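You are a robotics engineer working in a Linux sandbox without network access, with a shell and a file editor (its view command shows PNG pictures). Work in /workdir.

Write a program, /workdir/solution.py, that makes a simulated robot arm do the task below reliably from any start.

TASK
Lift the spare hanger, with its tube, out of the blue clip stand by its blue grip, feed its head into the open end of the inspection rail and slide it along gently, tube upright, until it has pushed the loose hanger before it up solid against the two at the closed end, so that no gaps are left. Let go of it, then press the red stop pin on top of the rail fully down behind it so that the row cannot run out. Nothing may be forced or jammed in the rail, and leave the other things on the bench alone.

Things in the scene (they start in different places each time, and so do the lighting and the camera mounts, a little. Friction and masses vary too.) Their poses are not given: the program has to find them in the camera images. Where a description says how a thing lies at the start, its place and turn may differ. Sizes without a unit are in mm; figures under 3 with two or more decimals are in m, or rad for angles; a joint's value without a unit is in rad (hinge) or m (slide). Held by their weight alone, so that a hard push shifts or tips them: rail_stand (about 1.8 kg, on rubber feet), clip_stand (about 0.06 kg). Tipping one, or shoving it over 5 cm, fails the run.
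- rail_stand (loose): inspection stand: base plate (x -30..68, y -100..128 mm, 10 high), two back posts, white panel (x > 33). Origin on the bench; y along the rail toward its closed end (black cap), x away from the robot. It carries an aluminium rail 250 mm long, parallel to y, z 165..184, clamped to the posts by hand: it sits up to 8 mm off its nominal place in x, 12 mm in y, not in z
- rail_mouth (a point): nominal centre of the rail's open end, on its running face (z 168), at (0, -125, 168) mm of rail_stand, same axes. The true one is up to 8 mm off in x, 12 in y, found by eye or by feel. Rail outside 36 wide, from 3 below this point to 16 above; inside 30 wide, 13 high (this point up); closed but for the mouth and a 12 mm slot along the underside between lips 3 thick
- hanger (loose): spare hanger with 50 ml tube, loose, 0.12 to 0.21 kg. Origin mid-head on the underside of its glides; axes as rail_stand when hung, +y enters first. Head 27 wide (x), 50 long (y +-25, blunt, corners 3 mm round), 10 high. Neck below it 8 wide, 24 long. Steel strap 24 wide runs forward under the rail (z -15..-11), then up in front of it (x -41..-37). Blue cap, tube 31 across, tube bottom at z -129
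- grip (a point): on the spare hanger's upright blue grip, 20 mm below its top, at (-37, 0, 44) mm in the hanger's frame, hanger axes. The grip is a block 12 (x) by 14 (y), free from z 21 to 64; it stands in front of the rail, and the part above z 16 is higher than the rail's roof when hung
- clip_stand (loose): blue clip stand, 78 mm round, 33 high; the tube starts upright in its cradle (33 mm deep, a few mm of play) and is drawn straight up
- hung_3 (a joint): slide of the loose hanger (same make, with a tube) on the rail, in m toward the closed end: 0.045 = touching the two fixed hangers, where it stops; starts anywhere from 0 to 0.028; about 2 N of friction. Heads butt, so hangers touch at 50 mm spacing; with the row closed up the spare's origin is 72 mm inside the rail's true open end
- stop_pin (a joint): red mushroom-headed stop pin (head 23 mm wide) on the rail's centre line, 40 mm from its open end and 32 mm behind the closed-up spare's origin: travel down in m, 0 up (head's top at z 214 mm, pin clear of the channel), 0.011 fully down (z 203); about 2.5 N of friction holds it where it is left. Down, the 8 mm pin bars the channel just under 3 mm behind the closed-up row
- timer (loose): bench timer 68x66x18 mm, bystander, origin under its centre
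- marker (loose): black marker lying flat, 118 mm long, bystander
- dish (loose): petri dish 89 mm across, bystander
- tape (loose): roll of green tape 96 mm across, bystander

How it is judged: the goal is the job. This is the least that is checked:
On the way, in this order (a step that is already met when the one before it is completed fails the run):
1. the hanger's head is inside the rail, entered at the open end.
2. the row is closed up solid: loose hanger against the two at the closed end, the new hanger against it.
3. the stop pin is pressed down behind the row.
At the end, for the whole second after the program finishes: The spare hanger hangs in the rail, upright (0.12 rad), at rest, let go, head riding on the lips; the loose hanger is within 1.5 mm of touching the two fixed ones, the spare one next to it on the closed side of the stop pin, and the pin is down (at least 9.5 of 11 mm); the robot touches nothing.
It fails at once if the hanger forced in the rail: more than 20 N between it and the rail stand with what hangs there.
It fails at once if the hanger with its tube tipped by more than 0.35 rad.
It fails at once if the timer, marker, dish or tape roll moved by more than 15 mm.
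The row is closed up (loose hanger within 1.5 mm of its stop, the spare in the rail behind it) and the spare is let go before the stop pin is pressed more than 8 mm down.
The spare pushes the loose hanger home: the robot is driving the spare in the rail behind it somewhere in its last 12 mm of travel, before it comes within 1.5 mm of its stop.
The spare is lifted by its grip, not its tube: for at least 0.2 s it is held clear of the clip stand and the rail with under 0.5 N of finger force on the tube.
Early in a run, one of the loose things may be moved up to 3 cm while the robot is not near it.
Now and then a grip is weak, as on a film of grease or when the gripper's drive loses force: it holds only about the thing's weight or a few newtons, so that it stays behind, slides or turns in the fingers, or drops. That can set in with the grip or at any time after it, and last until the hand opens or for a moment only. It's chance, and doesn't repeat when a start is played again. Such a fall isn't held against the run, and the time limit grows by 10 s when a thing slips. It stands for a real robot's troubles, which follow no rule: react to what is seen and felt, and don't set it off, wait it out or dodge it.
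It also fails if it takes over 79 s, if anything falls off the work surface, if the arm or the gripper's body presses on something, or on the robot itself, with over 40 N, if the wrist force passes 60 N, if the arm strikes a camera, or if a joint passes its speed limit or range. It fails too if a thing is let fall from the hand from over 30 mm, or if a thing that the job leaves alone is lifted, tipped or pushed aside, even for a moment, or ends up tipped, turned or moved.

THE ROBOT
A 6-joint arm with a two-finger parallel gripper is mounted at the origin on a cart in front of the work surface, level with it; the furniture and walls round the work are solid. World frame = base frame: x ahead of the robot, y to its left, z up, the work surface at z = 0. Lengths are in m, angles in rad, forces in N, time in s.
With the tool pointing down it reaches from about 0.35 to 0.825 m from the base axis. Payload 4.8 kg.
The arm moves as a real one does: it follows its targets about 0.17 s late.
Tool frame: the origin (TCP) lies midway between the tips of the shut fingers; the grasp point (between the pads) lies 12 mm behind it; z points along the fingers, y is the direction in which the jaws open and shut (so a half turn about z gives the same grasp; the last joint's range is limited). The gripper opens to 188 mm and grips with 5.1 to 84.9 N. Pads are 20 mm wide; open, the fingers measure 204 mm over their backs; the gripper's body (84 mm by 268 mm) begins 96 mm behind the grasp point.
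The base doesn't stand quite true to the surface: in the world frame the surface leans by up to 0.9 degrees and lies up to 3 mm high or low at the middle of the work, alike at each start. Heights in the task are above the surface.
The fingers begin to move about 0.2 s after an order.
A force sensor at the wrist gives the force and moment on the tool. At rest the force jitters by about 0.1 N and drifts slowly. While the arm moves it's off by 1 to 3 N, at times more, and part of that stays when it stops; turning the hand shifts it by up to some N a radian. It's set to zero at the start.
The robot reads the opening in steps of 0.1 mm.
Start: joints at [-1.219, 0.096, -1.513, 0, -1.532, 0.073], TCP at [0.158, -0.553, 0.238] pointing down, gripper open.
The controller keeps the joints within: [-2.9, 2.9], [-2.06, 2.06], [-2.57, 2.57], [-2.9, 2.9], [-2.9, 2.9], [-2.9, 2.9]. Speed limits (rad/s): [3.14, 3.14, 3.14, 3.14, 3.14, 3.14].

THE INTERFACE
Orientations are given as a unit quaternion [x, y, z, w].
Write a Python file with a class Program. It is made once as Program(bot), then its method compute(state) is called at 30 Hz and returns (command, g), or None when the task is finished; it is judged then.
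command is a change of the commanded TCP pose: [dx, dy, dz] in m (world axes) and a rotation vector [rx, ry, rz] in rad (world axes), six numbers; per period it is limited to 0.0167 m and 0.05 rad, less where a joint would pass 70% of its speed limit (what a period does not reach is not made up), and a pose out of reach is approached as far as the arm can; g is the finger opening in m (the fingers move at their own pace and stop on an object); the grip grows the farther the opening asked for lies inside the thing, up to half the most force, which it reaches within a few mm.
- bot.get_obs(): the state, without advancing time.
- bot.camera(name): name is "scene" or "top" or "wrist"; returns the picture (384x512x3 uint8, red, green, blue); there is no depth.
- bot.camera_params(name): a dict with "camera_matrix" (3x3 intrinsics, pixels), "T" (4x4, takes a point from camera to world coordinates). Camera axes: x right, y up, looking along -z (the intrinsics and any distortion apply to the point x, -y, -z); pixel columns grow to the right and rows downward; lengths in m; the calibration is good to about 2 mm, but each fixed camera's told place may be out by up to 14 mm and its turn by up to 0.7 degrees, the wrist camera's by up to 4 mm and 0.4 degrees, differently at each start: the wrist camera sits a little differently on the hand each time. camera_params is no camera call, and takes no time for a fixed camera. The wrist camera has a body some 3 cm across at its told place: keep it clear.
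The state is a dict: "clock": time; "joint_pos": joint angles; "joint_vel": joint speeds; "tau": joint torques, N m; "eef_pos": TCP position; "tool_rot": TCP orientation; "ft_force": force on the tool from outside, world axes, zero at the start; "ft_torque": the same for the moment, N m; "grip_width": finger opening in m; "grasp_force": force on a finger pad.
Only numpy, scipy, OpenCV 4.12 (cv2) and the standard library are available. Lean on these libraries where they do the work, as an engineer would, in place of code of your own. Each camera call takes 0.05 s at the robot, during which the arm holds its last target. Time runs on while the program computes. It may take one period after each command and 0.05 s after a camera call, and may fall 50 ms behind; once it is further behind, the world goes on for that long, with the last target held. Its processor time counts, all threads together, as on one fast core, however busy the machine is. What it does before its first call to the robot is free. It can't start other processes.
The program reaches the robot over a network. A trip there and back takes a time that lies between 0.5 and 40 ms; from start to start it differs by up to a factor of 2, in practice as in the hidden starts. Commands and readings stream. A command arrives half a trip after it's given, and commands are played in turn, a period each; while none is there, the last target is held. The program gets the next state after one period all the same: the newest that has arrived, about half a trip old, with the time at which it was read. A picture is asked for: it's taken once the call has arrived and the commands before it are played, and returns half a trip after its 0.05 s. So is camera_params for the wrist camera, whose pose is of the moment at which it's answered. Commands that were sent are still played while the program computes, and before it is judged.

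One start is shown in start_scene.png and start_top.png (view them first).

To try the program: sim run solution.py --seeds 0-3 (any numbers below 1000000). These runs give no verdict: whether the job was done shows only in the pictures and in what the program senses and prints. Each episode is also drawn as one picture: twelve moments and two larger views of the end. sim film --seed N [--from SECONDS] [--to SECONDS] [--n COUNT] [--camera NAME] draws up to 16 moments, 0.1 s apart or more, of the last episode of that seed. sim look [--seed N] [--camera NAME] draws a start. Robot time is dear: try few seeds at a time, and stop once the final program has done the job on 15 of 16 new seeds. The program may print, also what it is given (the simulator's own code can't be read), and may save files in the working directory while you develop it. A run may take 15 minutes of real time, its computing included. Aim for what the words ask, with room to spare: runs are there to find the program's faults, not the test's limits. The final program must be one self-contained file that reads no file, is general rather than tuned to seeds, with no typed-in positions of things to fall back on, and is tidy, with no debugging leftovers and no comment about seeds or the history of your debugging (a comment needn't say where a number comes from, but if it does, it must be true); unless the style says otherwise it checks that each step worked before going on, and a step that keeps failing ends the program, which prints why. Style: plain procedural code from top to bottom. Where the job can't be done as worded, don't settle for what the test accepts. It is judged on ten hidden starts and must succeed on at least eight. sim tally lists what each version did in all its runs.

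View /workdir/start_scene.png

View /workdir/start_top.png

```bash
cd /workdir; ls -la; sim --help; sim run --help; sim film --help; sim look --help; nproc; python3 -c "import matplotlib"
```

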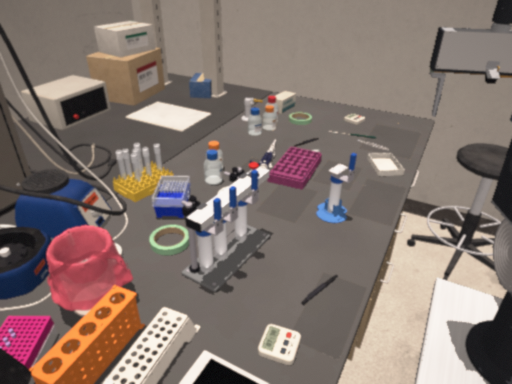

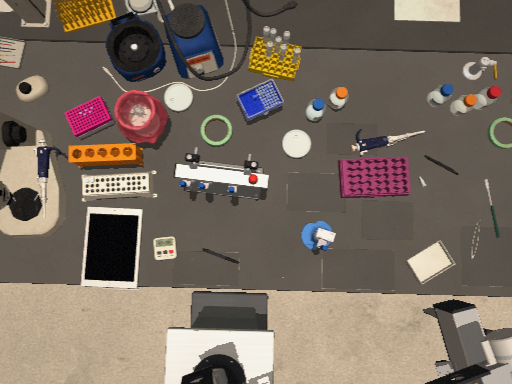

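```text
total 568
drwxr-xr-x  3 agent agent   4096 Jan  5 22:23 .
drwxr-xr-x 23 root  root    4096 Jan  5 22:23 ..
drwxr-xr-x  2 agent agent   4096 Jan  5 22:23 pics
-rw-r--r--  1 agent agent 262139 Jan  1  1970 start_scene.png
-rw-r--r--  1 agent agent 305637 Jan  1  1970 start_top.png
usage: sim [-h] {run,look,film,tally} ...

positional arguments:
  {run,look,film,tally}

options:
  -h, --help            show this help message and exit
usage: sim run [-h] [--seeds SEEDS] [--film] program

positional arguments:
  program

options:
  -h, --help     show this help message and exit
  --seeds SEEDS
  --film
usage: sim film [-h] [--seed SEED] [--from START] [--to STOP] [--n N]
                [--camera CAMERA]

options:
  -h, --help       show this help message and exit
  --seed SEED
  --from START
  --to STOP
  --n N
  --camera CAMERA
usage: sim look [-h] [--seed SEED] [--camera CAMERA]

options:
  -h, --help       show this help message and exit
  --seed SEED
  --camera CAMERA
4
Traceback (most recent call last):
  File "<string>", line 1, in <module>
    import matplotlib
ModuleNotFoundError: No module named 'matplotlib'
```

```bash
cd /workdir; for s in 0 1 2 3 4 5 6 7; do sim look --seed $s --camera top; done; sim look --seed 0 --camera wrist; sim look --seed 0 --camera scene; ls pics; sim tally
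```

```text
picture: /workdir/pics/look_1.png
picture: /workdir/pics/look_2.png
picture: /workdir/pics/look_3.png
picture: /workdir/pics/look_4.png
picture: /workdir/pics/look_5.png
picture: /workdir/pics/look_6.png
picture: /workdir/pics/look_7.png
picture: /workdir/pics/look_8.png
picture: /workdir/pics/look_9.png
picture: /workdir/pics/look_10.png
look_1.png
look_10.png
look_2.png
look_3.png
look_4.png
look_5.png
look_6.png
look_7.png
look_8.png
look_9.png
no runs yet
```

```bash
cd /workdir; python3 -c "
import cv2,numpy as np
I=[cv2.imread(f'pics/look_{i}.png') for i in range(1,10)]
print(I[0].shape)
cv2.imwrite('m.png',np.vstack([np.hstack(I[i*3:i*3+3]) for i in range(3)]))
a=cv2.imread('start_scene.png')[130:310,160:380]; b=cv2.imread('start_top.png')[110:290,140:360]
cv2.imwrite('z.png',cv2.resize(np.hstack([a,b]),None,fx=4,fy=4,interpolation=cv2.INTER_CUBIC))
"
```

View /workdir/m.png

View /workdir/z.png

```text
(384, 512, 3)
```

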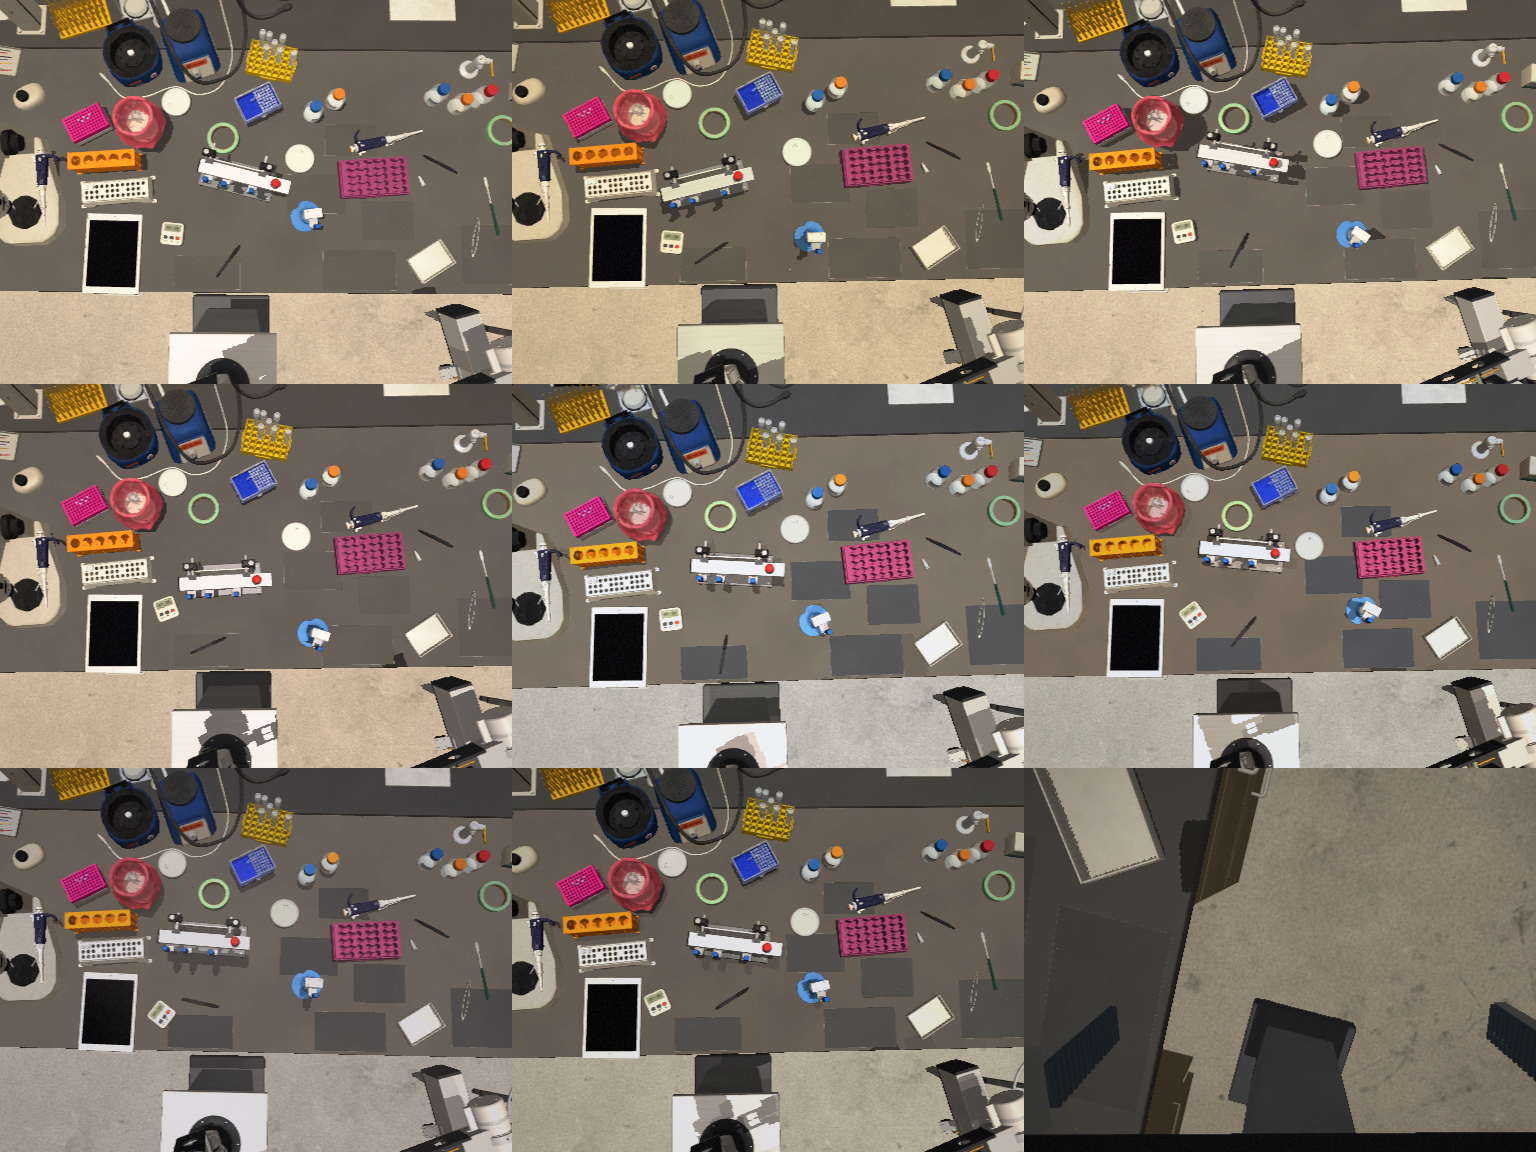

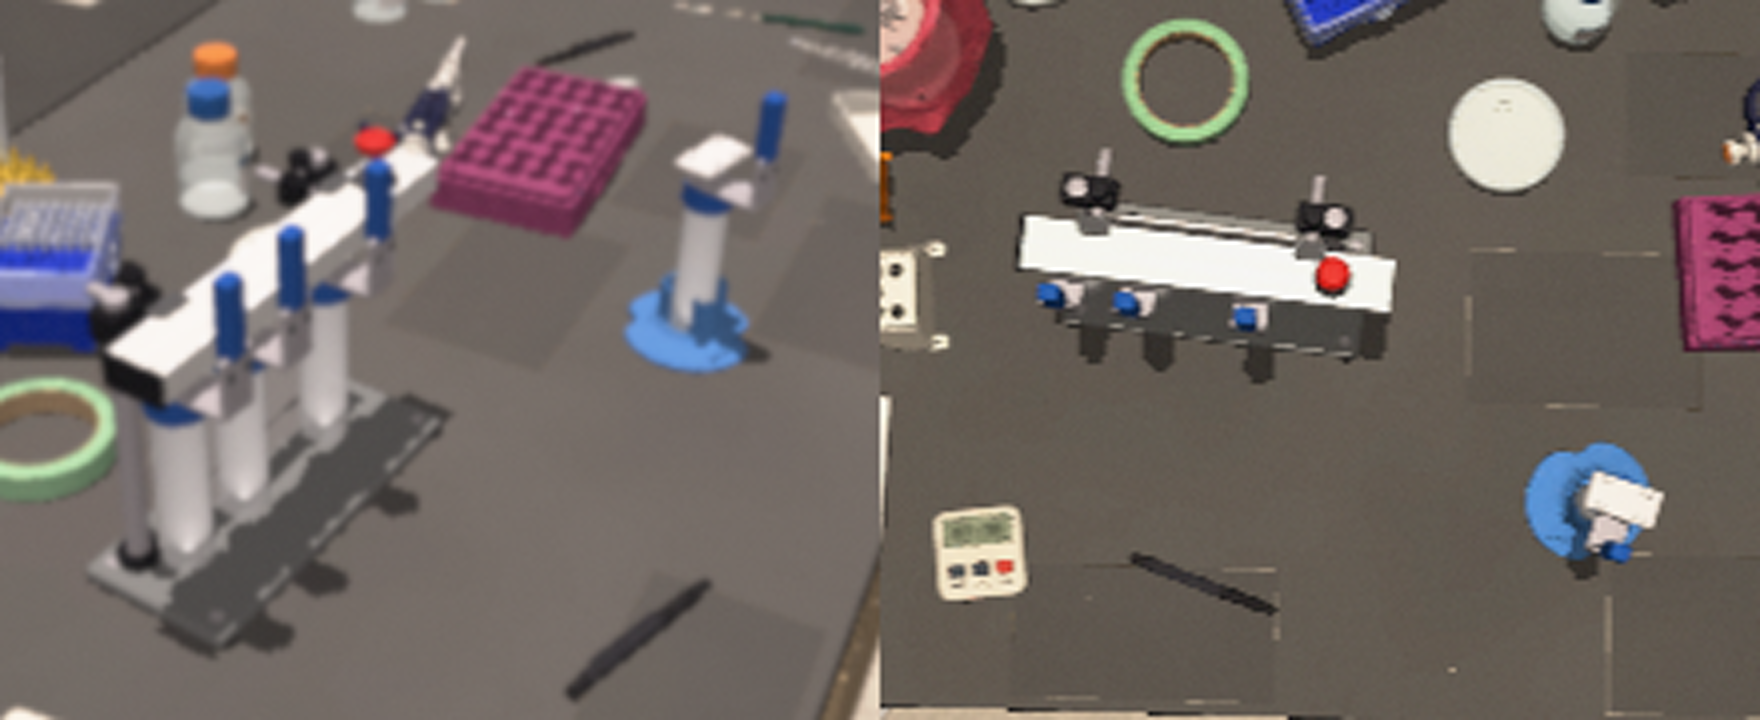

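```bash
cd /workdir; mkdir -p dev; cat > dev/p0.py <<'E'
import numpy as np, cv2, pickle
from scipy.spatial.transform import Rotation as R
np.set_printoptions(precision=4,suppress=True)
class Program:
    def __init__(s,bot):
        st=bot.get_obs(); print(st)
        for n in ('top','scene','wrist'): print(n,bot.camera_params(n))
        T=np.eye(4);T[:3,:3]=R.from_quat(st['tool_rot']).as_matrix();T[:3,3]=st['eef_pos']
        print(T); print(np.linalg.inv(T)@bot.camera_params('wrist')['T'])
        open('dev/ok.txt','w').write('x')
    def compute(s,st): return None
E
sim run dev/p0.py --seeds 0; ls dev pics
```

```text
seed 0: ran (1.37 s)
  peaks (forces smoothed over 0.04 s; joint_speed as a share of its limit): {'wrist_N': 0.02, 'joint_speed': 0.0}
  printed:
    {'clock': 0.0, 'joint_pos': array([-1.2219,  0.0965, -1.5198,  0.0046, -1.5303,  0.0731]), 'joint_vel': array([ 0.0006, -0.0013, -0.0019, -0.0014, -0.0021, -0.0001]), 'tau': array([  0.1945, -34.4904,  19.5484,  -1.2068,  -0.0143,   0.0073]), 'eef_pos': array([ 0.1576, -0.5508,  0.2346]), 'tool_rot': array([ 0.7975, -0.6033, -0.0009, -0.0033]), 'ft_force': array([0., 0., 0.]), 'ft_torque': array([-0.0001, -0.0008,  0.0005]), 'grasp_force': 0.0, 'grip_width': 0.188136}
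    top {'camera_matrix': array([[467.1567,   0.    , 246.0975],
           [  0.    , 467.1567, 184.5133],
           [  0.    ,   0.    ,   1.    ]]), 'T': array([[-0.003 ,  0.9943, -0.1061,  0.4501],
           [-1.    , -0.003 ,  0.0002, -0.0665],
           [-0.0002,  0.1061,  0.9944,  1.4344],
           [ 0.    ,  0.    ,  0.    ,  1.    ]])}
    scene {'camera_matrix': array([[394.6534,   0.    , 253.2523],
           [  0.    , 394.6534, 189.305 ],
           [  0.    ,   0.    ,   1.    ]]), 'T': array([[-0.9011,  0.2303, -0.3675,  0.2043],
           [-0.4335, -0.5026,  0.748 ,  0.6006],
           [-0.0124,  0.8333,  0.5527,  0.6391],
           [ 0.    ,  0.    ,  0.    ,  1.    ]])}
    wrist {'camera_matrix': array([[419.3604,   0.    , 258.725 ],
           [  0.    , 419.3604, 195.5934],
           [  0.    ,   0.    ,   1.    ]]), 'T': array([[-0.9622,  0.2647,  0.0646,  0.1872],
           [-0.2724, -0.9315, -0.2411, -0.6247],
           [-0.0036, -0.2496,  0.9683,  0.4377],
           [ 0.    ,  0.    ,  0.    ,  1.    ]])}
    [[ 0.2721 -0.9623  0.0026  0.1576]
     [-0.9622 -0.2721  0.0063 -0.5508]
     [-0.0053 -0.0042 -1.      0.2346]
     [ 0.      0.      0.      1.    ]]
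    [[ 0.0003  0.9697  0.2444  0.0781]
     [ 1.     -0.0002 -0.0006 -0.0093]
     [-0.0006  0.2444 -0.9697 -0.2035]
     [ 0.      0.      0.      1.    ]]
1 run
dev:
ok.txt
p0.py

pics:
look_1.png
look_10.png
look_2.png
look_3.png
look_4.png
look_5.png
look_6.png
look_7.png
look_8.png
look_9.png
```

```bash
cd /workdir; cat > dev/coarse.py <<'E'
import numpy as np, cv2
def project(P,K,T):
    c=(np.asarray(P)-T[:3,3])@T[:3,:3]*[1,-1,-1]
    return c[...,:2]/c[...,2:]*[K[0,0],K[1,1]]+K[:2,2]
def onplane(uv,z,K,T):
    uv=np.asarray(uv,float)
    d=np.concatenate([(uv-K[:2,2])/[K[0,0],K[1,1]],np.ones(uv.shape[:-1]+(1,))],-1)*[1,-1,-1]@T[:3,:3].T
    return T[:3,3]+d*((z-T[2,3])/d[...,2:])
if __name__=='__main__':
  np.set_printoptions(precision=3,suppress=True)
  K=np.array([[467.,0,246],[0,467,184.5],[0,0,1]]);T=np.array([[-0.003,0.9943,-0.1061,0.4501],[-1,-0.003,0.0002,-0.0665],[-0.0002,0.1061,0.9944,1.4344],[0,0,0,1]])
  for f in [f'pics/look_{i}.png' for i in range(1,9)]+['start_top.png']:
    h=cv2.cvtColor(cv2.imread(f),cv2.COLOR_BGR2HSV)
    print(f)
    for nm,m,z in (('blue',cv2.inRange(h,(95,90,90),(112,255,255)),0.01),('red',cv2.inRange(h,(0,150,110),(5,255,255))|cv2.inRange(h,(176,150,110),(180,255,255)),0.212)):
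        n,l,s,c=cv2.connectedComponentsWithStats(m)
        for i in range(1,n):
            if s[i,4]>25: print('  ',nm,s[i],np.median(h[l==i],0),onplane(c[i],z,K,T))
E
python3 dev/coarse.py
```

```text
pics/look_1.png
   blue [168  25  42  38 652] [110. 163. 113.] [1.039 0.104 0.01 ]
   blue [438  83  13  12 120] [107. 174. 156.] [ 0.903 -0.688  0.01 ]
   blue [310 100  12  13 114] [107. 173. 176.] [ 0.849 -0.285  0.01 ]
   blue [202 176   6   7  32] [108.  189.5 169.5] [0.62 0.06 0.01]
   blue [220 181   7   6  29] [108. 190. 173.] [0.606 0.004 0.01 ]
   blue [249 188   5   6  28] [108.  188.  183.5] [ 0.584 -0.082  0.01 ]
   blue [290 201  28  31 430] [106. 143. 216.] [ 0.506 -0.235  0.01 ]
   blue [314 224   7   4  27] [108. 194. 182.] [ 0.476 -0.282  0.01 ]
   red [484  84  14  13 131] [179. 196. 206.] [ 0.834 -0.726  0.212]
   red [113  96  53  53 761] [178. 157. 167.] [0.748 0.221 0.212]
   red [271 179   9   8  54] [  1.  209.  235.5] [ 0.586 -0.144  0.212]
pics/look_2.png
   blue [156  15  41  35 533] [109. 164. 106.] [1.075 0.144 0.01 ]
   blue [170  44  27  11  52] [110. 141. 101.] [1.034 0.131 0.01 ]
   blue [429  69  11  11 100] [106. 174. 150.] [ 0.951 -0.659  0.01 ]
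   blue [300  89  12  11 100] [106. 171. 167.] [ 0.886 -0.254  0.01 ]
   blue [176 198   7   5  26] [108.  189.5 170.5] [0.555 0.138 0.01 ]
   blue [157 203   8   5  29] [108. 190. 159.] [0.541 0.196 0.01 ]
   blue [282 221  30  31 452] [105. 139. 170.] [ 0.449 -0.211  0.01 ]
   blue [305 249   6   5  28] [108. 185. 160.] [ 0.399 -0.251  0.01 ]
   red [476  69  12  11  99] [  0. 198. 205.] [ 0.878 -0.703  0.212]
   red [101  90  54  52 856] [179. 161. 160.] [0.767 0.25  0.212]
   red [128 113  12  14  38] [179. 155. 220.] [0.753 0.228 0.212]
   red [222 171   8   9  55] [  2. 214. 237.] [ 0.606 -0.013  0.212]
pics/look_3.png
   blue [160  28  39  30 489] [109. 166. 115.] [1.049 0.137 0.01 ]
   blue [174  51  26  11  54] [110.  146.  108.5] [1.011 0.119 0.01 ]
   blue [427  72  13  11 109] [107. 175. 160.] [ 0.94  -0.656  0.01 ]
   blue [302  93  11  11  99] [107. 174. 178.] [ 0.872 -0.259  0.01 ]
   blue [312 221  31  27 393] [105. 143. 213.] [ 0.458 -0.299  0.01 ]
   blue [328 241  12   7  45] [109. 175. 178.] [ 0.419 -0.33   0.01 ]
   red [473  72  13  12 114] [179. 198. 214.] [ 0.87  -0.696  0.212]
   red [108  96  46  51 572] [178. 159. 162.] [0.748 0.251 0.212]
   red [133 120  13  12  28] [178.  154.  208.5] [0.737 0.214 0.212]
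   red [246 158   8   8  51] [  1. 211. 230.] [ 0.641 -0.075  0.212]
pics/look_4.png
   blue [164  20  42  40 649] [110. 167. 112.] [1.05  0.118 0.01 ]
   blue [433  74  12  11 102] [108.  174.  154.5] [ 0.934 -0.673  0.01 ]
   blue [306  94  11  12 100] [108. 176. 180.] [ 0.87  -0.271  0.01 ]
   blue [297 234  31  29 454] [106. 144. 219.] [ 0.414 -0.258  0.01 ]
   red [480  74  12  11 103] [179. 196. 201.] [ 0.865 -0.714  0.212]
   red [110  94  53  52 791] [177. 158. 154.] [0.755 0.228 0.212]
   red [134 119  14  12  36] [178. 154. 222.] [0.739 0.21  0.212]
   red [253 191   8   8  52] [  1. 202. 231.] [ 0.553 -0.094  0.212]
pics/look_5.png
   blue [156  28  43  42 721] [110. 182. 123.] [1.018 0.141 0.01 ]
   blue [140  63   6  13  26] [110. 178.  98.] [0.969 0.256 0.01 ]
   blue [428  81  11  11  93] [109. 192. 174.] [ 0.91  -0.654  0.01 ]
   blue [300 103  12  11 103] [107. 177. 208.] [ 0.842 -0.252  0.01 ]
   blue [287 221  27  31 478] [105.  140.5 224. ] [ 0.445 -0.225  0.01 ]
   blue [315 245   6   6  27] [108. 184. 200.] [ 0.41  -0.282  0.01 ]
   red [475  81  11  11  93] [178. 194. 188.] [ 0.845 -0.697  0.212]
   red [103 106  52  51 754] [178. 160. 148.] [0.72  0.245 0.212]
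   red [254 180   8   8  50] [  1. 203. 239.] [ 0.582 -0.096  0.212]
pics/look_6.png
   blue [163  27  40  35 548] [110. 183. 116.] [1.035 0.125 0.01 ]
   blue [176  56  26  10  54] [110.  164.  105.5] [0.997 0.114 0.01 ]
   blue [427  79  11  11  87] [108. 192. 162.] [ 0.917 -0.653  0.01 ]
   blue [302  99  11  11  97] [107. 174. 191.] [ 0.855 -0.259  0.01 ]
   blue [322 212  30  28 366] [105. 140. 152.] [ 0.48  -0.328  0.01 ]
   blue [343 231   8   8  31] [108. 182. 201.] [ 0.447 -0.371  0.01 ]
   red [474  80  10  10  86] [178. 195. 177.] [ 0.849 -0.694  0.212]
   red [110 101  51  49 797] [178. 163. 144.] [0.74  0.23  0.212]
   red [247 165   8   8  51] [  2. 201. 232.] [ 0.623 -0.08   0.212]
pics/look_7.png
   blue [166  20  40  33 484] [111. 172. 103.] [1.062 0.116 0.01 ]
   blue [432  80  11  11  94] [109. 185. 144.] [ 0.914 -0.667  0.01 ]
   blue [304  96  12  10  97] [108. 169. 185.] [ 0.865 -0.266  0.01 ]
   blue [291 202  30  29 407] [107. 143. 204.] [ 0.508 -0.238  0.01 ]
   blue [313 220   8  10  40] [110.  146.5 184. ] [ 0.478 -0.281  0.01 ]
   red [479  82  11  11  91] [178. 197. 163.] [ 0.843 -0.708  0.212]
   red [110  90  29  30 177] [177. 156. 143.] [0.806 0.275 0.212]
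   red [140  93  21  34 149] [178. 153. 124.] [0.792 0.184 0.212]
   red [136 113  11  13  28] [176.  152.5 174. ] [0.756 0.21  0.212]
   red [113 121  43  20 221] [178. 156. 135.] [0.717 0.233 0.212]
   red [231 169   8   8  50] [  1. 184. 212.] [ 0.612 -0.036  0.212]
pics/look_8.png
   blue [152  20  40  30 471] [110. 179. 105.] [1.073 0.161 0.01 ]
   blue [166  45  26  10  41] [110. 159.  98.] [1.032 0.145 0.01 ]
   blue [425  71  11  11  94] [108. 186. 144.] [ 0.943 -0.646  0.01 ]
   blue [296  91  12  11 101] [107. 180. 171.] [ 0.881 -0.242  0.01 ]
   blue [285 204  28  31 436] [106.  149.  198.5] [ 0.497 -0.219  0.01 ]
   red [471  72  11  11  88] [179. 197. 169.] [ 0.871 -0.688  0.212]
   red [ 96  90  54  53 760] [178. 162. 130.] [0.763 0.264 0.212]
   red [123 107  13  20  43] [177. 154. 184.] [0.758 0.239 0.212]
   red [251 175   8   8  54] [  1. 204. 222.] [ 0.596 -0.089  0.212]
start_top.png
   blue [174  23  39  30 472] [110. 168. 108.] [1.06  0.095 0.01 ]
   blue [185  49  27   9  46] [111.  151.  101.5] [1.02  0.081 0.01 ]
   blue [442  84  12  11  98] [107. 177. 145.] [ 0.902 -0.7    0.01 ]
   blue [313  98  12  11 100] [107. 177. 168.] [ 0.857 -0.293  0.01 ]
   blue [198 183   6   5  26] [108. 190. 160.] [0.601 0.073 0.01 ]
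   blue [301 221  31  29 404] [106.  147.  201.5] [ 0.454 -0.268  0.01 ]
   blue [322 241   8  10  32] [108.  185.5 169.5] [ 0.414 -0.307  0.01 ]
   red [490  86  11  11  98] [179. 198. 192.] [ 0.831 -0.737  0.212]
   red [115  90  53  53 775] [178. 160. 133.] [0.765 0.215 0.212]
   red [136 104  18  24  61] [178. 153. 208.] [0.759 0.196 0.212]
   red [249 174   8   9  55] [  1. 203. 223.] [ 0.598 -0.084  0.212]
```

```bash
cd /workdir; sed '/^if __name__/,$d' dev/coarse.py > dev/p1.py; cat >> dev/p1.py <<'E'
import pickle
from scipy.spatial.transform import Rotation as R
np.set_printoptions(precision=4,suppress=True)
def down(yaw): return R.from_euler('z',yaw)*R.from_euler('x',np.pi)
class Program:
    def __init__(s,bot):
        s.bot=bot; s.st=bot.get_obs(); s.p=s.st['eef_pos'].copy(); s.r=R.from_quat(s.st['tool_rot']); s.g=0.188
        s.shots=[]; s.log=[]; s.gen=s.run()
    def compute(s,st):
        s.st=st; s.log.append((st,s.p.copy(),s.r.as_quat(),s.g)); return next(s.gen,None)
    def move(s,p,r,T):
        n=int(T*30); p0=s.p.copy(); rv=(r*s.r.inv()).as_rotvec(); r0=s.r
        for i in range(1,n+1):
            u=i/n;u=u**3*(10-15*u+6*u*u)
            q=p0+u*(p-p0); rr=R.from_rotvec(rv*u)*r0
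            c=np.r_[q-s.p,(rr*s.r.inv()).as_rotvec()]; s.p=q; s.r=rr
            yield c,s.g
    def wait(s,T):
        for i in range(int(T*30)): yield np.zeros(6),s.g
    def shot(s,n='wrist'):
        im=s.bot.camera(n); c=s.bot.camera_params(n); st=s.bot.get_obs(); s.shots.append((n,im,c,st))
        print(n,st['clock'],(st['eef_pos']-s.p)*1000,(R.from_quat(st['tool_rot'])*s.r.inv()).as_rotvec(),st['ft_force'],st['grip_width'])
        return im,c['camera_matrix'],c['T']
    def run(s):
        im,K,T=s.shot('top'); h=cv2.cvtColor(im,cv2.COLOR_RGB2HSV)
        n,l,a,c=cv2.connectedComponentsWithStats(cv2.inRange(h,(95,90,90),(112,255,255)))
        clip=[onplane(c[i],0.01,K,T) for i in range(1,n) if a[i,4]>250 and onplane(c[i],0.01,K,T)[0]<0.8][0]
        n,l,a,c=cv2.connectedComponentsWithStats(cv2.inRange(h,(0,170,170),(5,255,255)))
        pin=[onplane(c[i],0.212,K,T) for i in range(1,n) if 25<a[i,4]<70 and np.linalg.norm(onplane(c[i],0.21,K,T)[:2])<0.72][0]
        print(clip,pin)
        yield from s.move(np.r_[clip[:2]+[-0.04,0],0.27],down(0),2.5); yield from s.wait(.5); s.shot()
        for d,z,yaw,g in (((-0.04,0),0.22,0,0.14),((-0.06,0.06),0.22,0,0.10),((-0.06,-0.06),0.22,0,0.06),((-0.13,0),0.22,0,0.03)):
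            s.g=g
            yield from s.move(np.r_[clip[:2]+d,z],down(yaw),1); yield from s.wait(.5); s.shot()
        yield from s.move(np.r_[s.p[:2],0.28],down(0),.6)
        for d,z,yaw,g in (((-0.06,0.06),0.28,0,0.014),((-0.04,-0.07),0.255,0,0.0),((-0.04,-0.14),0.25,0,0.03),((-0.12,0.0),0.255,0,0.03)):
            s.g=g
            yield from s.move(np.r_[pin[:2]+d,z],down(yaw),1.3); yield from s.wait(.5); s.shot()
        s.shot('scene'); s.shot('top')
        pickle.dump((s.shots,s.log),open('dev/p1.pkl','wb'))
E
sim run dev/p1.py --seeds 2 && python3 -c "
import cv2,numpy as np,pickle
S,L=pickle.load(open('dev/p1.pkl','rb'))
I=[s[1][...,::-1] for s in S]
cv2.imwrite('m.png',np.vstack([np.hstack(I[i*3:i*3+3]) for i in range(4)]))"
```

View /workdir/m.png

```text
seed 2: ran (19.4 s)
  peaks (forces smoothed over 0.04 s; joint_speed as a share of its limit): {'wrist_N': 3.72, 'joint_speed': 0.32}
  printed:
    top 0.0667 [-0.021  -0.0144  0.0266] [-0.0001 -0.     -0.    ] [-0.0507  0.094   0.0284] 0.188136
    [ 0.4359 -0.3089  0.01  ] [ 0.6295 -0.0875  0.212 ]
    wrist 3.1833 [ 0.5045 -2.0828  3.9144] [-0.0044 -0.0051  0.0032] [ 0.1424 -0.0868  0.0669] 0.18803199999999998
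    wrist 4.8 [ 0.5946 -2.0386  3.955 ] [-0.0044 -0.0052  0.0034] [0.4349 0.2479 0.433 ] 0.139984
    wrist 6.4167 [ 1.065  -0.8279  3.8679] [-0.0036 -0.0048  0.0057] [ 0.3605  0.2726 -0.1104] 0.100048
    wrist 8.0333 [ 0.2242 -2.5609  3.9409] [-0.0048 -0.0055  0.0021] [-0.053  -0.0015  0.0323] 0.060008
    wrist 9.65 [ 0.2916 -1.7357  3.8962] [-0.0035 -0.0043  0.0033] [-0.0062 -0.3333  0.1474] 0.029952
    wrist 12.1667 [-6.7042 -9.0239  3.9598] [-0.004  -0.0059  0.0035] [ 0.3145  0.0973 -0.0267] 0.014039999999999999
    wrist 14.0833 [ -7.0431 -10.3994   3.9408] [-0.0045 -0.0052  0.0028] [ 0.165   0.1189 -0.2332] 0.000416
    wrist 16.0 [ -7.2355 -11.108    3.8825] [-0.0041 -0.0057  0.0013] [-0.2351  0.2858  0.34  ] 0.029952
    wrist 17.9167 [-7.2091 -9.9115  3.8547] [-0.0041 -0.0043  0.0033] [-0.2952 -0.1333 -0.1099] 0.029952
    scene 18.0 [-6.9764 -9.939   3.8834] [-0.0041 -0.005   0.0033] [ 0.1017 -0.0217 -0.1714] 0.029952
    top 18.0833 [-6.9314 -9.914   3.8971] [-0.0041 -0.0051  0.0033] [ 0.2015  0.0411 -0.1251] 0.029952
seed 2 drawn, picture: /workdir/pics/film_2_2.png
1 run
```

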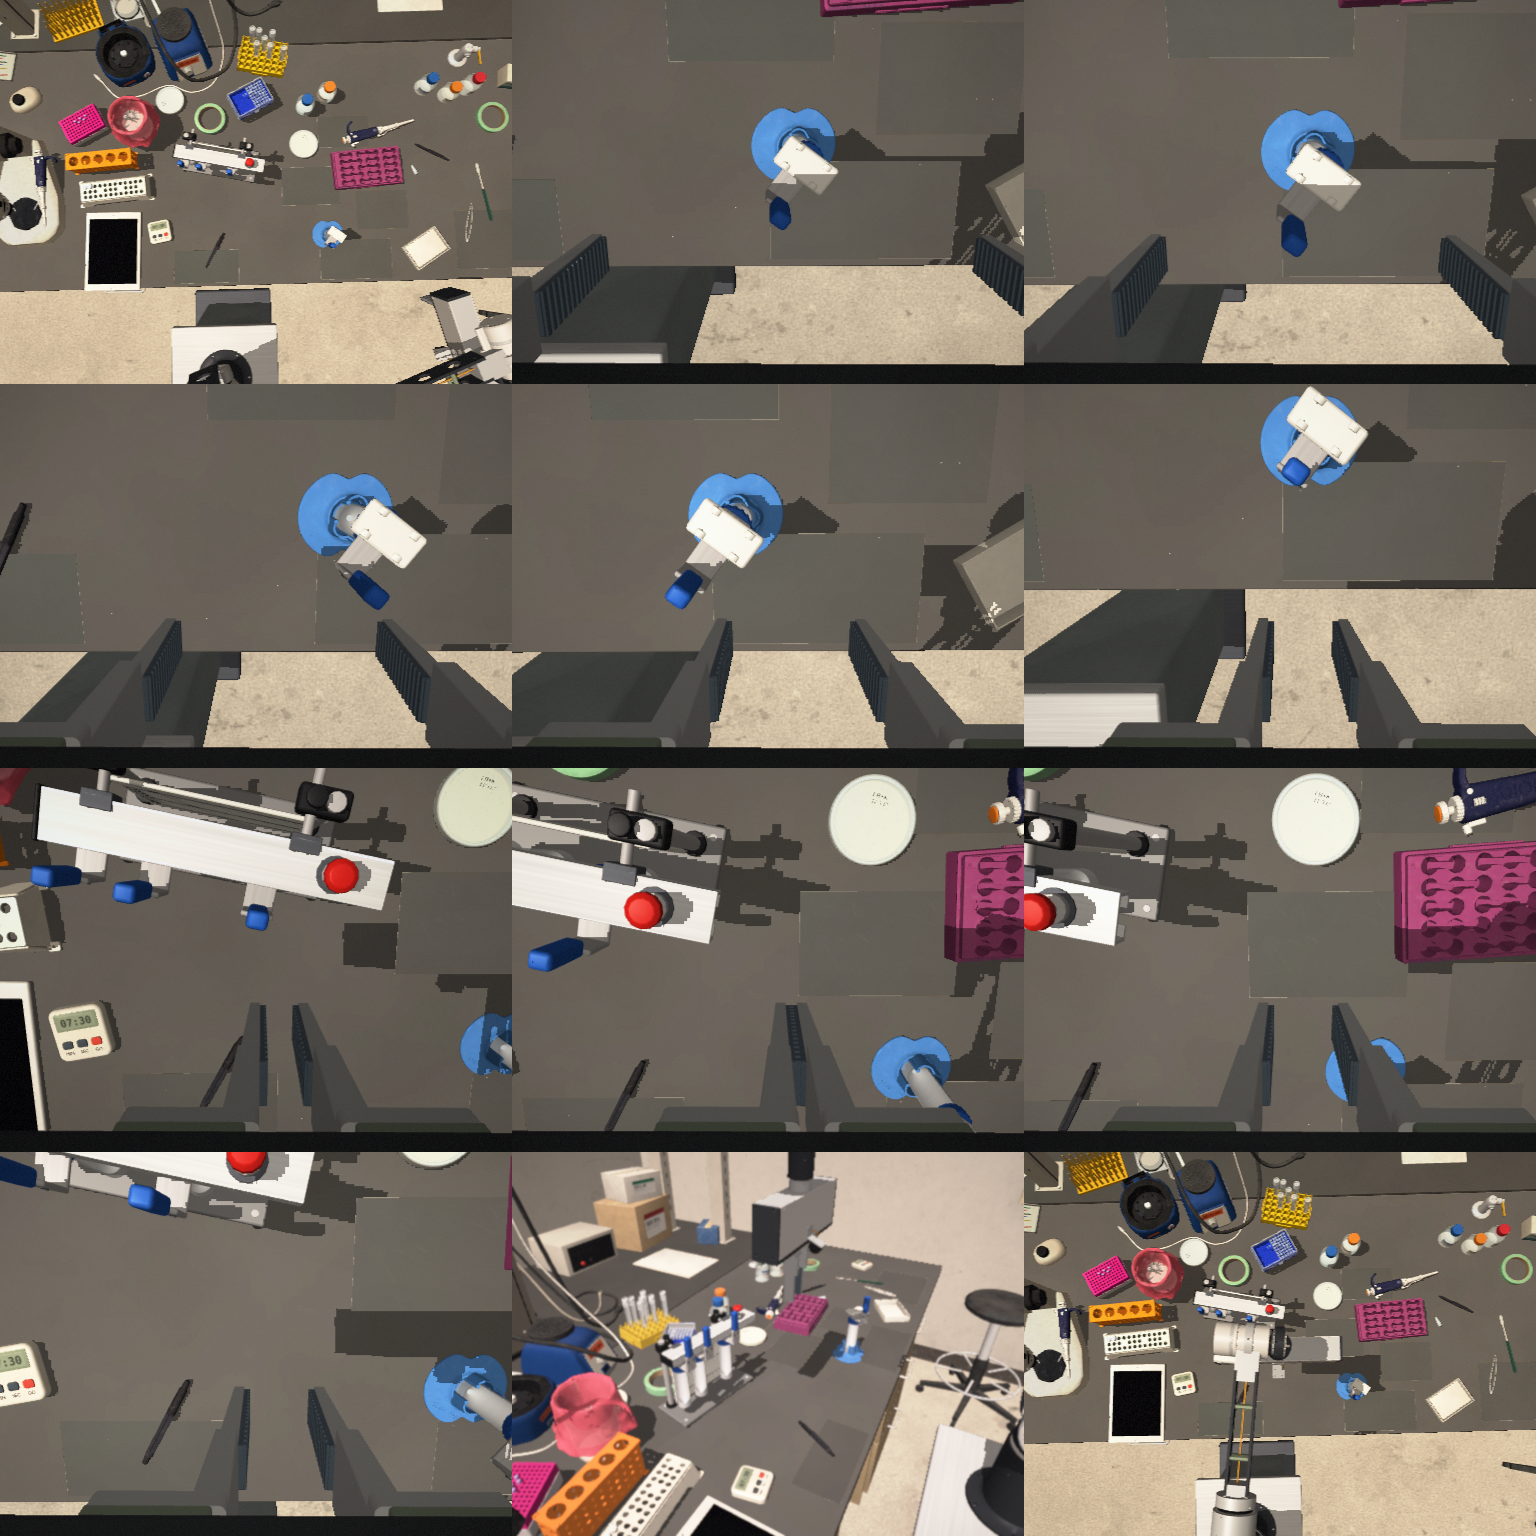

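```bash
cd /workdir; python3 -c "
import cv2,numpy as np,pickle
from scipy.spatial.transform import Rotation as R
np.set_printoptions(precision=2,suppress=True,linewidth=150)
S,L=pickle.load(open('dev/p1.pkl','rb'))
def cr(i,x,y): 
    return cv2.resize(S[i][1][y:y+150,x:x+150,::-1],None,fx=4,fy=4,interpolation=cv2.INTER_NEAREST)
cv2.imwrite('m.png',np.vstack([np.hstack([cr(2,220,120),cr(3,290,90),cr(4,130,90)]),np.hstack([cr(5,220,0),cr(7,80,60),cr(8,0,60)])]))
for st,p,q,g in L[0:6]+L[70:96:2]+L[130:240:3]: print(round(st['clock'],2),p*1000,(st['eef_pos']-p)*1000,(R.from_quat(st['tool_rot'])*R.from_quat(q).inv()).as_rotvec()*1000,st['ft_force'],st['ft_torque'])
np.set_printoptions(precision=5)
for n,im,c,st in S:
  if n=='wrist':
    T=np.eye(4);T[:3,:3]=R.from_quat(st['tool_rot']).as_matrix();T[:3,3]=st['eef_pos']
    X=np.linalg.inv(T)@c['T'];print(X[:3,3],R.from_matrix(X[:3,:3]).as_rotvec(),c['camera_matrix'][[0,0,1],[0,2,2]])
"
```

View /workdir/m.png

```text
0.0 [ 157.61 -550.79  234.56] [0. 0. 0.] [0. 0. 0.] [0. 0. 0.] [-0.  0.  0.]
0.1 [ 157.62 -550.79  234.56] [-0.01 -0.02  0.04] [-0.08 -0.04 -0.05] [ 0.04 -0.03 -0.15] [ 0.01  0.   -0.  ]
0.13 [ 157.66 -550.75  234.57] [-0.06 -0.04  0.01] [-0.04 -0.01 -0.24] [-0.02 -0.06 -0.11] [0.   0.01 0.  ]
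0.17 [ 157.76 -550.65  234.58] [-0.16 -0.15  0.01] [-0.06 -0.03 -0.78] [-0.01  0.02 -0.04] [0.   0.01 0.01]
0.2 [ 157.95 -550.46  234.61] [-0.34 -0.34 -0.  ] [-0.07 -0.03 -1.8 ] [-0.09 -0.1  -0.16] [-0.01  0.    0.  ]
0.23 [ 158.25 -550.15  234.65] [-0.65 -0.66 -0.05] [-0.08 -0.02 -3.44] [-0.06 -0.06 -0.09] [ 0.01 -0.    0.  ]
2.4 [ 395.31 -309.56  269.91] [-5.12 -6.23  4.25] [ -4.92  -7.3  -25.14] [-0.45  0.41  0.44] [ 0.04 -0.01  0.01]
2.47 [ 395.81 -309.06  269.98] [-3.23 -4.67  4.29] [ -4.68  -6.97 -15.31] [ 0.01  0.01 -0.52] [ 0.07 -0.02  0.01]
2.53 [ 395.94 -308.92  270.  ] [-1.82 -3.64  4.29] [-4.94 -6.29 -7.53] [ 0.06  0.28 -0.17] [ 0.03 -0.02  0.01]
2.6 [ 395.95 -308.92  270.  ] [-0.78 -2.83  4.21] [-4.79 -5.87 -2.19] [ 0.16  0.23 -0.03] [ 0.04 -0.01  0.  ]
2.67 [ 395.95 -308.92  270.  ] [-0.19 -2.44  4.14] [-4.65 -5.63  0.63] [-0.23  0.02 -0.2 ] [ 0.04 -0.03  0.  ]
2.73 [ 395.95 -308.92  270.  ] [ 0.08 -2.27  4.04] [-4.52 -5.36  2.01] [ 0.29  0.03 -0.12] [ 0.02 -0.    0.  ]
2.8 [ 395.95 -308.92  270.  ] [ 0.24 -2.2   3.97] [-4.42 -5.24  2.55] [ 0.02  0.02 -0.  ] [ 0.02 -0.01 -0.  ]
2.87 [ 395.95 -308.92  270.  ] [ 0.32 -2.2   3.95] [-4.39 -5.18  2.78] [-0.08 -0.06  0.14] [ 0.03 -0.01 -0.01]
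2.93 [ 395.95 -308.92  270.  ] [ 0.37 -2.17  3.92] [-4.36 -5.13  2.92] [ 0.02  0.01 -0.06] [ 0.03 -0.01 -0.01]
3.0 [ 395.95 -308.92  270.  ] [ 0.42 -2.14  3.9 ] [-4.33 -5.11  2.98] [ 0.14 -0.07  0.11] [ 0.03 -0.01 -0.  ]
3.07 [ 395.95 -308.92  270.  ] [ 0.44 -2.13  3.89] [-4.34 -5.07  3.06] [ 0.12 -0.04  0.  ] [ 0.03 -0.01  0.01]
3.25 [ 395.95 -308.92  269.87] [ 0.51 -2.05  4.03] [-4.31 -5.1   3.24] [ 0.11 -0.19  0.08] [ 0.02 -0.   -0.01]
3.32 [ 395.95 -308.92  269.04] [ 0.54 -2.04  4.88] [-4.35 -5.13  3.29] [ 0.06 -0.14  0.15] [0.02 0.   0.  ]
4.52 [ 395.95 -308.92  220.  ] [ 0.6  -2.08  4.13] [-4.49 -5.3   3.41] [0.3  0.19 0.44] [ 0.02 -0.01  0.01]
4.62 [ 395.95 -308.92  220.  ] [ 0.61 -2.06  4.04] [-4.47 -5.31  3.41] [0.46 0.18 0.5 ] [ 0.01 -0.01  0.01]
4.83 [ 395.94 -308.89  220.  ] [ 0.6  -2.06  3.94] [-4.39 -5.22  3.45] [0.56 0.27 0.45] [ 0.03 -0.01  0.02]
4.93 [ 395.56 -307.76  220.  ] [ 0.98 -3.19  3.93] [-4.41 -5.22  3.43] [0.5  0.17 0.47] [0.02 0.01 0.02]
5.03 [ 394.21 -303.71  220.  ] [ 2.15 -7.04  3.6 ] [-4.1  -4.68  3.07] [0.18 0.2  0.17] [ 0.01 -0.    0.01]
5.13 [ 391.75 -296.32  220.  ] [  4.06 -12.78   1.67] [-2.5  -2.4   2.59] [ 0.19 -0.59 -0.69] [ 0.   -0.04  0.02]
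5.23 [ 388.42 -286.33  220.  ] [  6.42 -20.13   1.52] [-4.72 -5.7  -0.08] [ 0.33 -0.24 -0.22] [-0.01 -0.02  0.01]
5.33 [ 384.7  -275.18  220.  ] [  6.63 -25.48   2.43] [-6.18 -6.68 -3.74] [-1.38 -2.4  -0.44] [-0.22  0.13 -0.  ]
5.43 [ 381.18 -264.61  220.  ] [  7.44 -24.62   3.21] [-5.34 -6.67 -0.68] [-0.38  0.32  0.32] [ 0.   -0.01  0.01]
5.53 [ 378.39 -256.23  220.  ] [  6.86 -21.45   3.77] [-4.98 -6.44  1.2 ] [-0.99  0.33  0.09] [ 0.03 -0.01 -0.  ]
5.63 [ 376.66 -251.04  220.  ] [  4.47 -15.54   4.05] [-3.23 -3.69  2.6 ] [-0.16  0.45  0.13] [ 0.04 -0.03  0.  ]
5.73 [ 376.   -249.08  220.  ] [ 1.74 -8.4   4.06] [-1.39 -0.52  4.44] [ 0.3  -0.38  0.35] [ 0.06  0.   -0.  ]
5.83 [ 375.95 -248.92  220.  ] [ 1.55 -2.75  4.08] [-2.26 -2.07  7.83] [-0.06  0.49  0.22] [ 0.05 -0.    0.  ]
5.93 [ 375.95 -248.92  220.  ] [ 1.22 -0.47  4.04] [-2.62 -2.66  8.66] [-0.61 -0.65 -0.14] [-0.01  0.01 -0.01]
6.03 [ 375.95 -248.92  220.  ] [ 0.55 -0.49  3.88] [-2.54 -2.66  6.53] [-0.2   0.47  0.21] [ 0.03 -0.01 -0.  ]
6.13 [ 375.95 -248.92  220.  ] [ 0.45 -0.42  3.84] [-2.57 -2.75  6.08] [-0.26  0.6   0.07] [0.07 0.01 0.01]
6.23 [ 375.95 -248.92  220.  ] [ 0.78 -0.64  3.83] [-3.17 -3.81  5.93] [0.12 0.16 0.03] [ 0.02 -0.01 -0.  ]
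6.45 [ 375.95 -248.96  220.  ] [ 1.   -0.96  3.86] [-3.75 -4.79  5.38] [ 0.15 -0.11  0.18] [ 0.03 -0.02 -0.  ]
6.55 [ 375.95 -251.22  220.  ] [0.86 0.95 3.87] [-3.82 -5.    4.53] [ 0.15 -0.05 -0.09] [ 0.04 -0.02  0.  ]
6.65 [ 375.95 -259.32  220.  ] [0.52 8.3  3.89] [-3.99 -5.35  2.89] [-0.09  0.08 -0.41] [ 0.03 -0.02 -0.02]
6.75 [ 375.95 -274.1   220.  ] [-0.45 20.6   3.5 ] [-3.42 -5.02  4.59] [ 1.22  2.7  -0.15] [ 0.25 -0.03 -0.  ]
6.85 [ 375.95 -294.09  220.  ] [-0.53 31.25  3.34] [-3.62 -4.72  4.37] [0.72 1.3  0.44] [ 0.12 -0.02 -0.01]
6.95 [ 375.95 -316.39  220.  ] [ 0.04 38.16  3.69] [-4.13 -5.06  3.88] [0.35 0.91 0.52] [ 0.09 -0.   -0.01]
7.05 [ 375.95 -337.52  220.  ] [ 0.23 39.82  3.73] [-4.32 -4.84  3.19] [ 0.06  1.34 -0.01] [ 0.05 -0.   -0.01]
7.15 [ 375.95 -354.29  220.  ] [ 0.18 35.4   3.67] [-4.5  -4.52  2.67] [ 1.61 -0.18  0.83] [ 0.01 -0.    0.01]
7.25 [ 375.95 -364.66  220.  ] [-0.23 25.6   3.52] [-4.58 -4.32  1.33] [-0.2  -0.64  0.84] [-0.   -0.02 -0.  ]
7.35 [ 375.95 -368.59  220.  ] [-1.64 11.14  3.45] [-6.21 -6.08 -4.32] [-0.92  0.33 -0.28] [-0.   -0.02 -0.01]
7.45 [ 375.95 -368.92  220.  ] [0.31 0.69 3.57] [-9.95 -9.92 -3.05] [ 2.26 -2.57 -0.41] [-0.2  -0.21  0.01]
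7.55 [ 375.95 -368.92  220.  ] [ 0.5  -3.34  3.76] [-9.86 -9.31 -1.27] [-0.08 -0.83  0.09] [-0.04  0.01 -0.  ]
7.65 [ 375.95 -368.92  220.  ] [ 0.68 -3.58  3.92] [-8.44 -7.83  1.02] [-0.23 -0.25  0.05] [ 0.03 -0.01 -0.01]
7.75 [ 375.95 -368.92  220.  ] [ 0.45 -3.39  4.01] [-7.35 -6.52  1.84] [-0.17 -0.11 -0.34] [ 0.02 -0.01 -0.  ]
7.85 [ 375.95 -368.92  220.  ] [ 0.39 -2.92  3.97] [-5.88 -6.09  2.06] [-0.29 -0.07 -0.24] [ 0.04 -0.01 -0.  ]
8.07 [ 375.92 -368.89  220.  ] [ 0.24 -2.58  3.94] [-4.72 -5.42  2.13] [-0.09  0.12  0.01] [0.03 0.   0.  ]
8.17 [ 374.6  -367.76  220.  ] [ 1.56 -3.65  3.92] [-4.54 -5.37  2.12] [ 0.01 -0.11 -0.06] [ 0.02 -0.01  0.  ]
8.27 [ 369.88 -363.71  220.  ] [ 6.26 -7.65  3.91] [-4.4  -5.32  2.13] [-0.12  0.09 -0.09] [ 0.02 -0.01  0.  ]
8.37 [ 361.26 -356.32  220.  ] [ 13.96 -14.24   3.99] [-4.82 -5.91  2.1 ] [-0.06  0.03  0.26] [ 0.04 -0.02 -0.01]
8.47 [ 349.6  -346.33  220.  ] [ 20.07 -19.55   3.88] [-4.64 -5.66  2.13] [ 1.73 -1.34 -0.08] [-0.   -0.05  0.  ]
[ 0.07813 -0.00923 -0.20346] [2.09011 2.08959 0.25872] [419.36039 258.72504 195.59343]
[ 0.07813 -0.00923 -0.20348] [2.09011 2.08959 0.25865] [419.36039 258.72504 195.59343]
[ 0.07813 -0.00924 -0.20347] [2.09014 2.08955 0.25864] [419.36039 258.72504 195.59343]
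[ 0.07814 -0.00923 -0.20348] [2.09013 2.08956 0.25865] [419.36039 258.72504 195.59343]
[ 0.07813 -0.00923 -0.20347] [2.09011 2.08958 0.25872] [419.36039 258.72504 195.59343]
[ 0.07813 -0.00924 -0.20349] [2.09014 2.08955 0.25862] [419.36039 258.72504 195.59343]
[ 0.07813 -0.00923 -0.20349] [2.09014 2.08959 0.25863] [419.36039 258.72504 195.59343]
[ 0.07814 -0.00925 -0.2035 ] [2.09016 2.08956 0.25857] [419.36039 258.72504 195.59343]
[ 0.07813 -0.00923 -0.20349] [2.09013 2.08961 0.25866] [419.36039 258.72504 195.59343]
```

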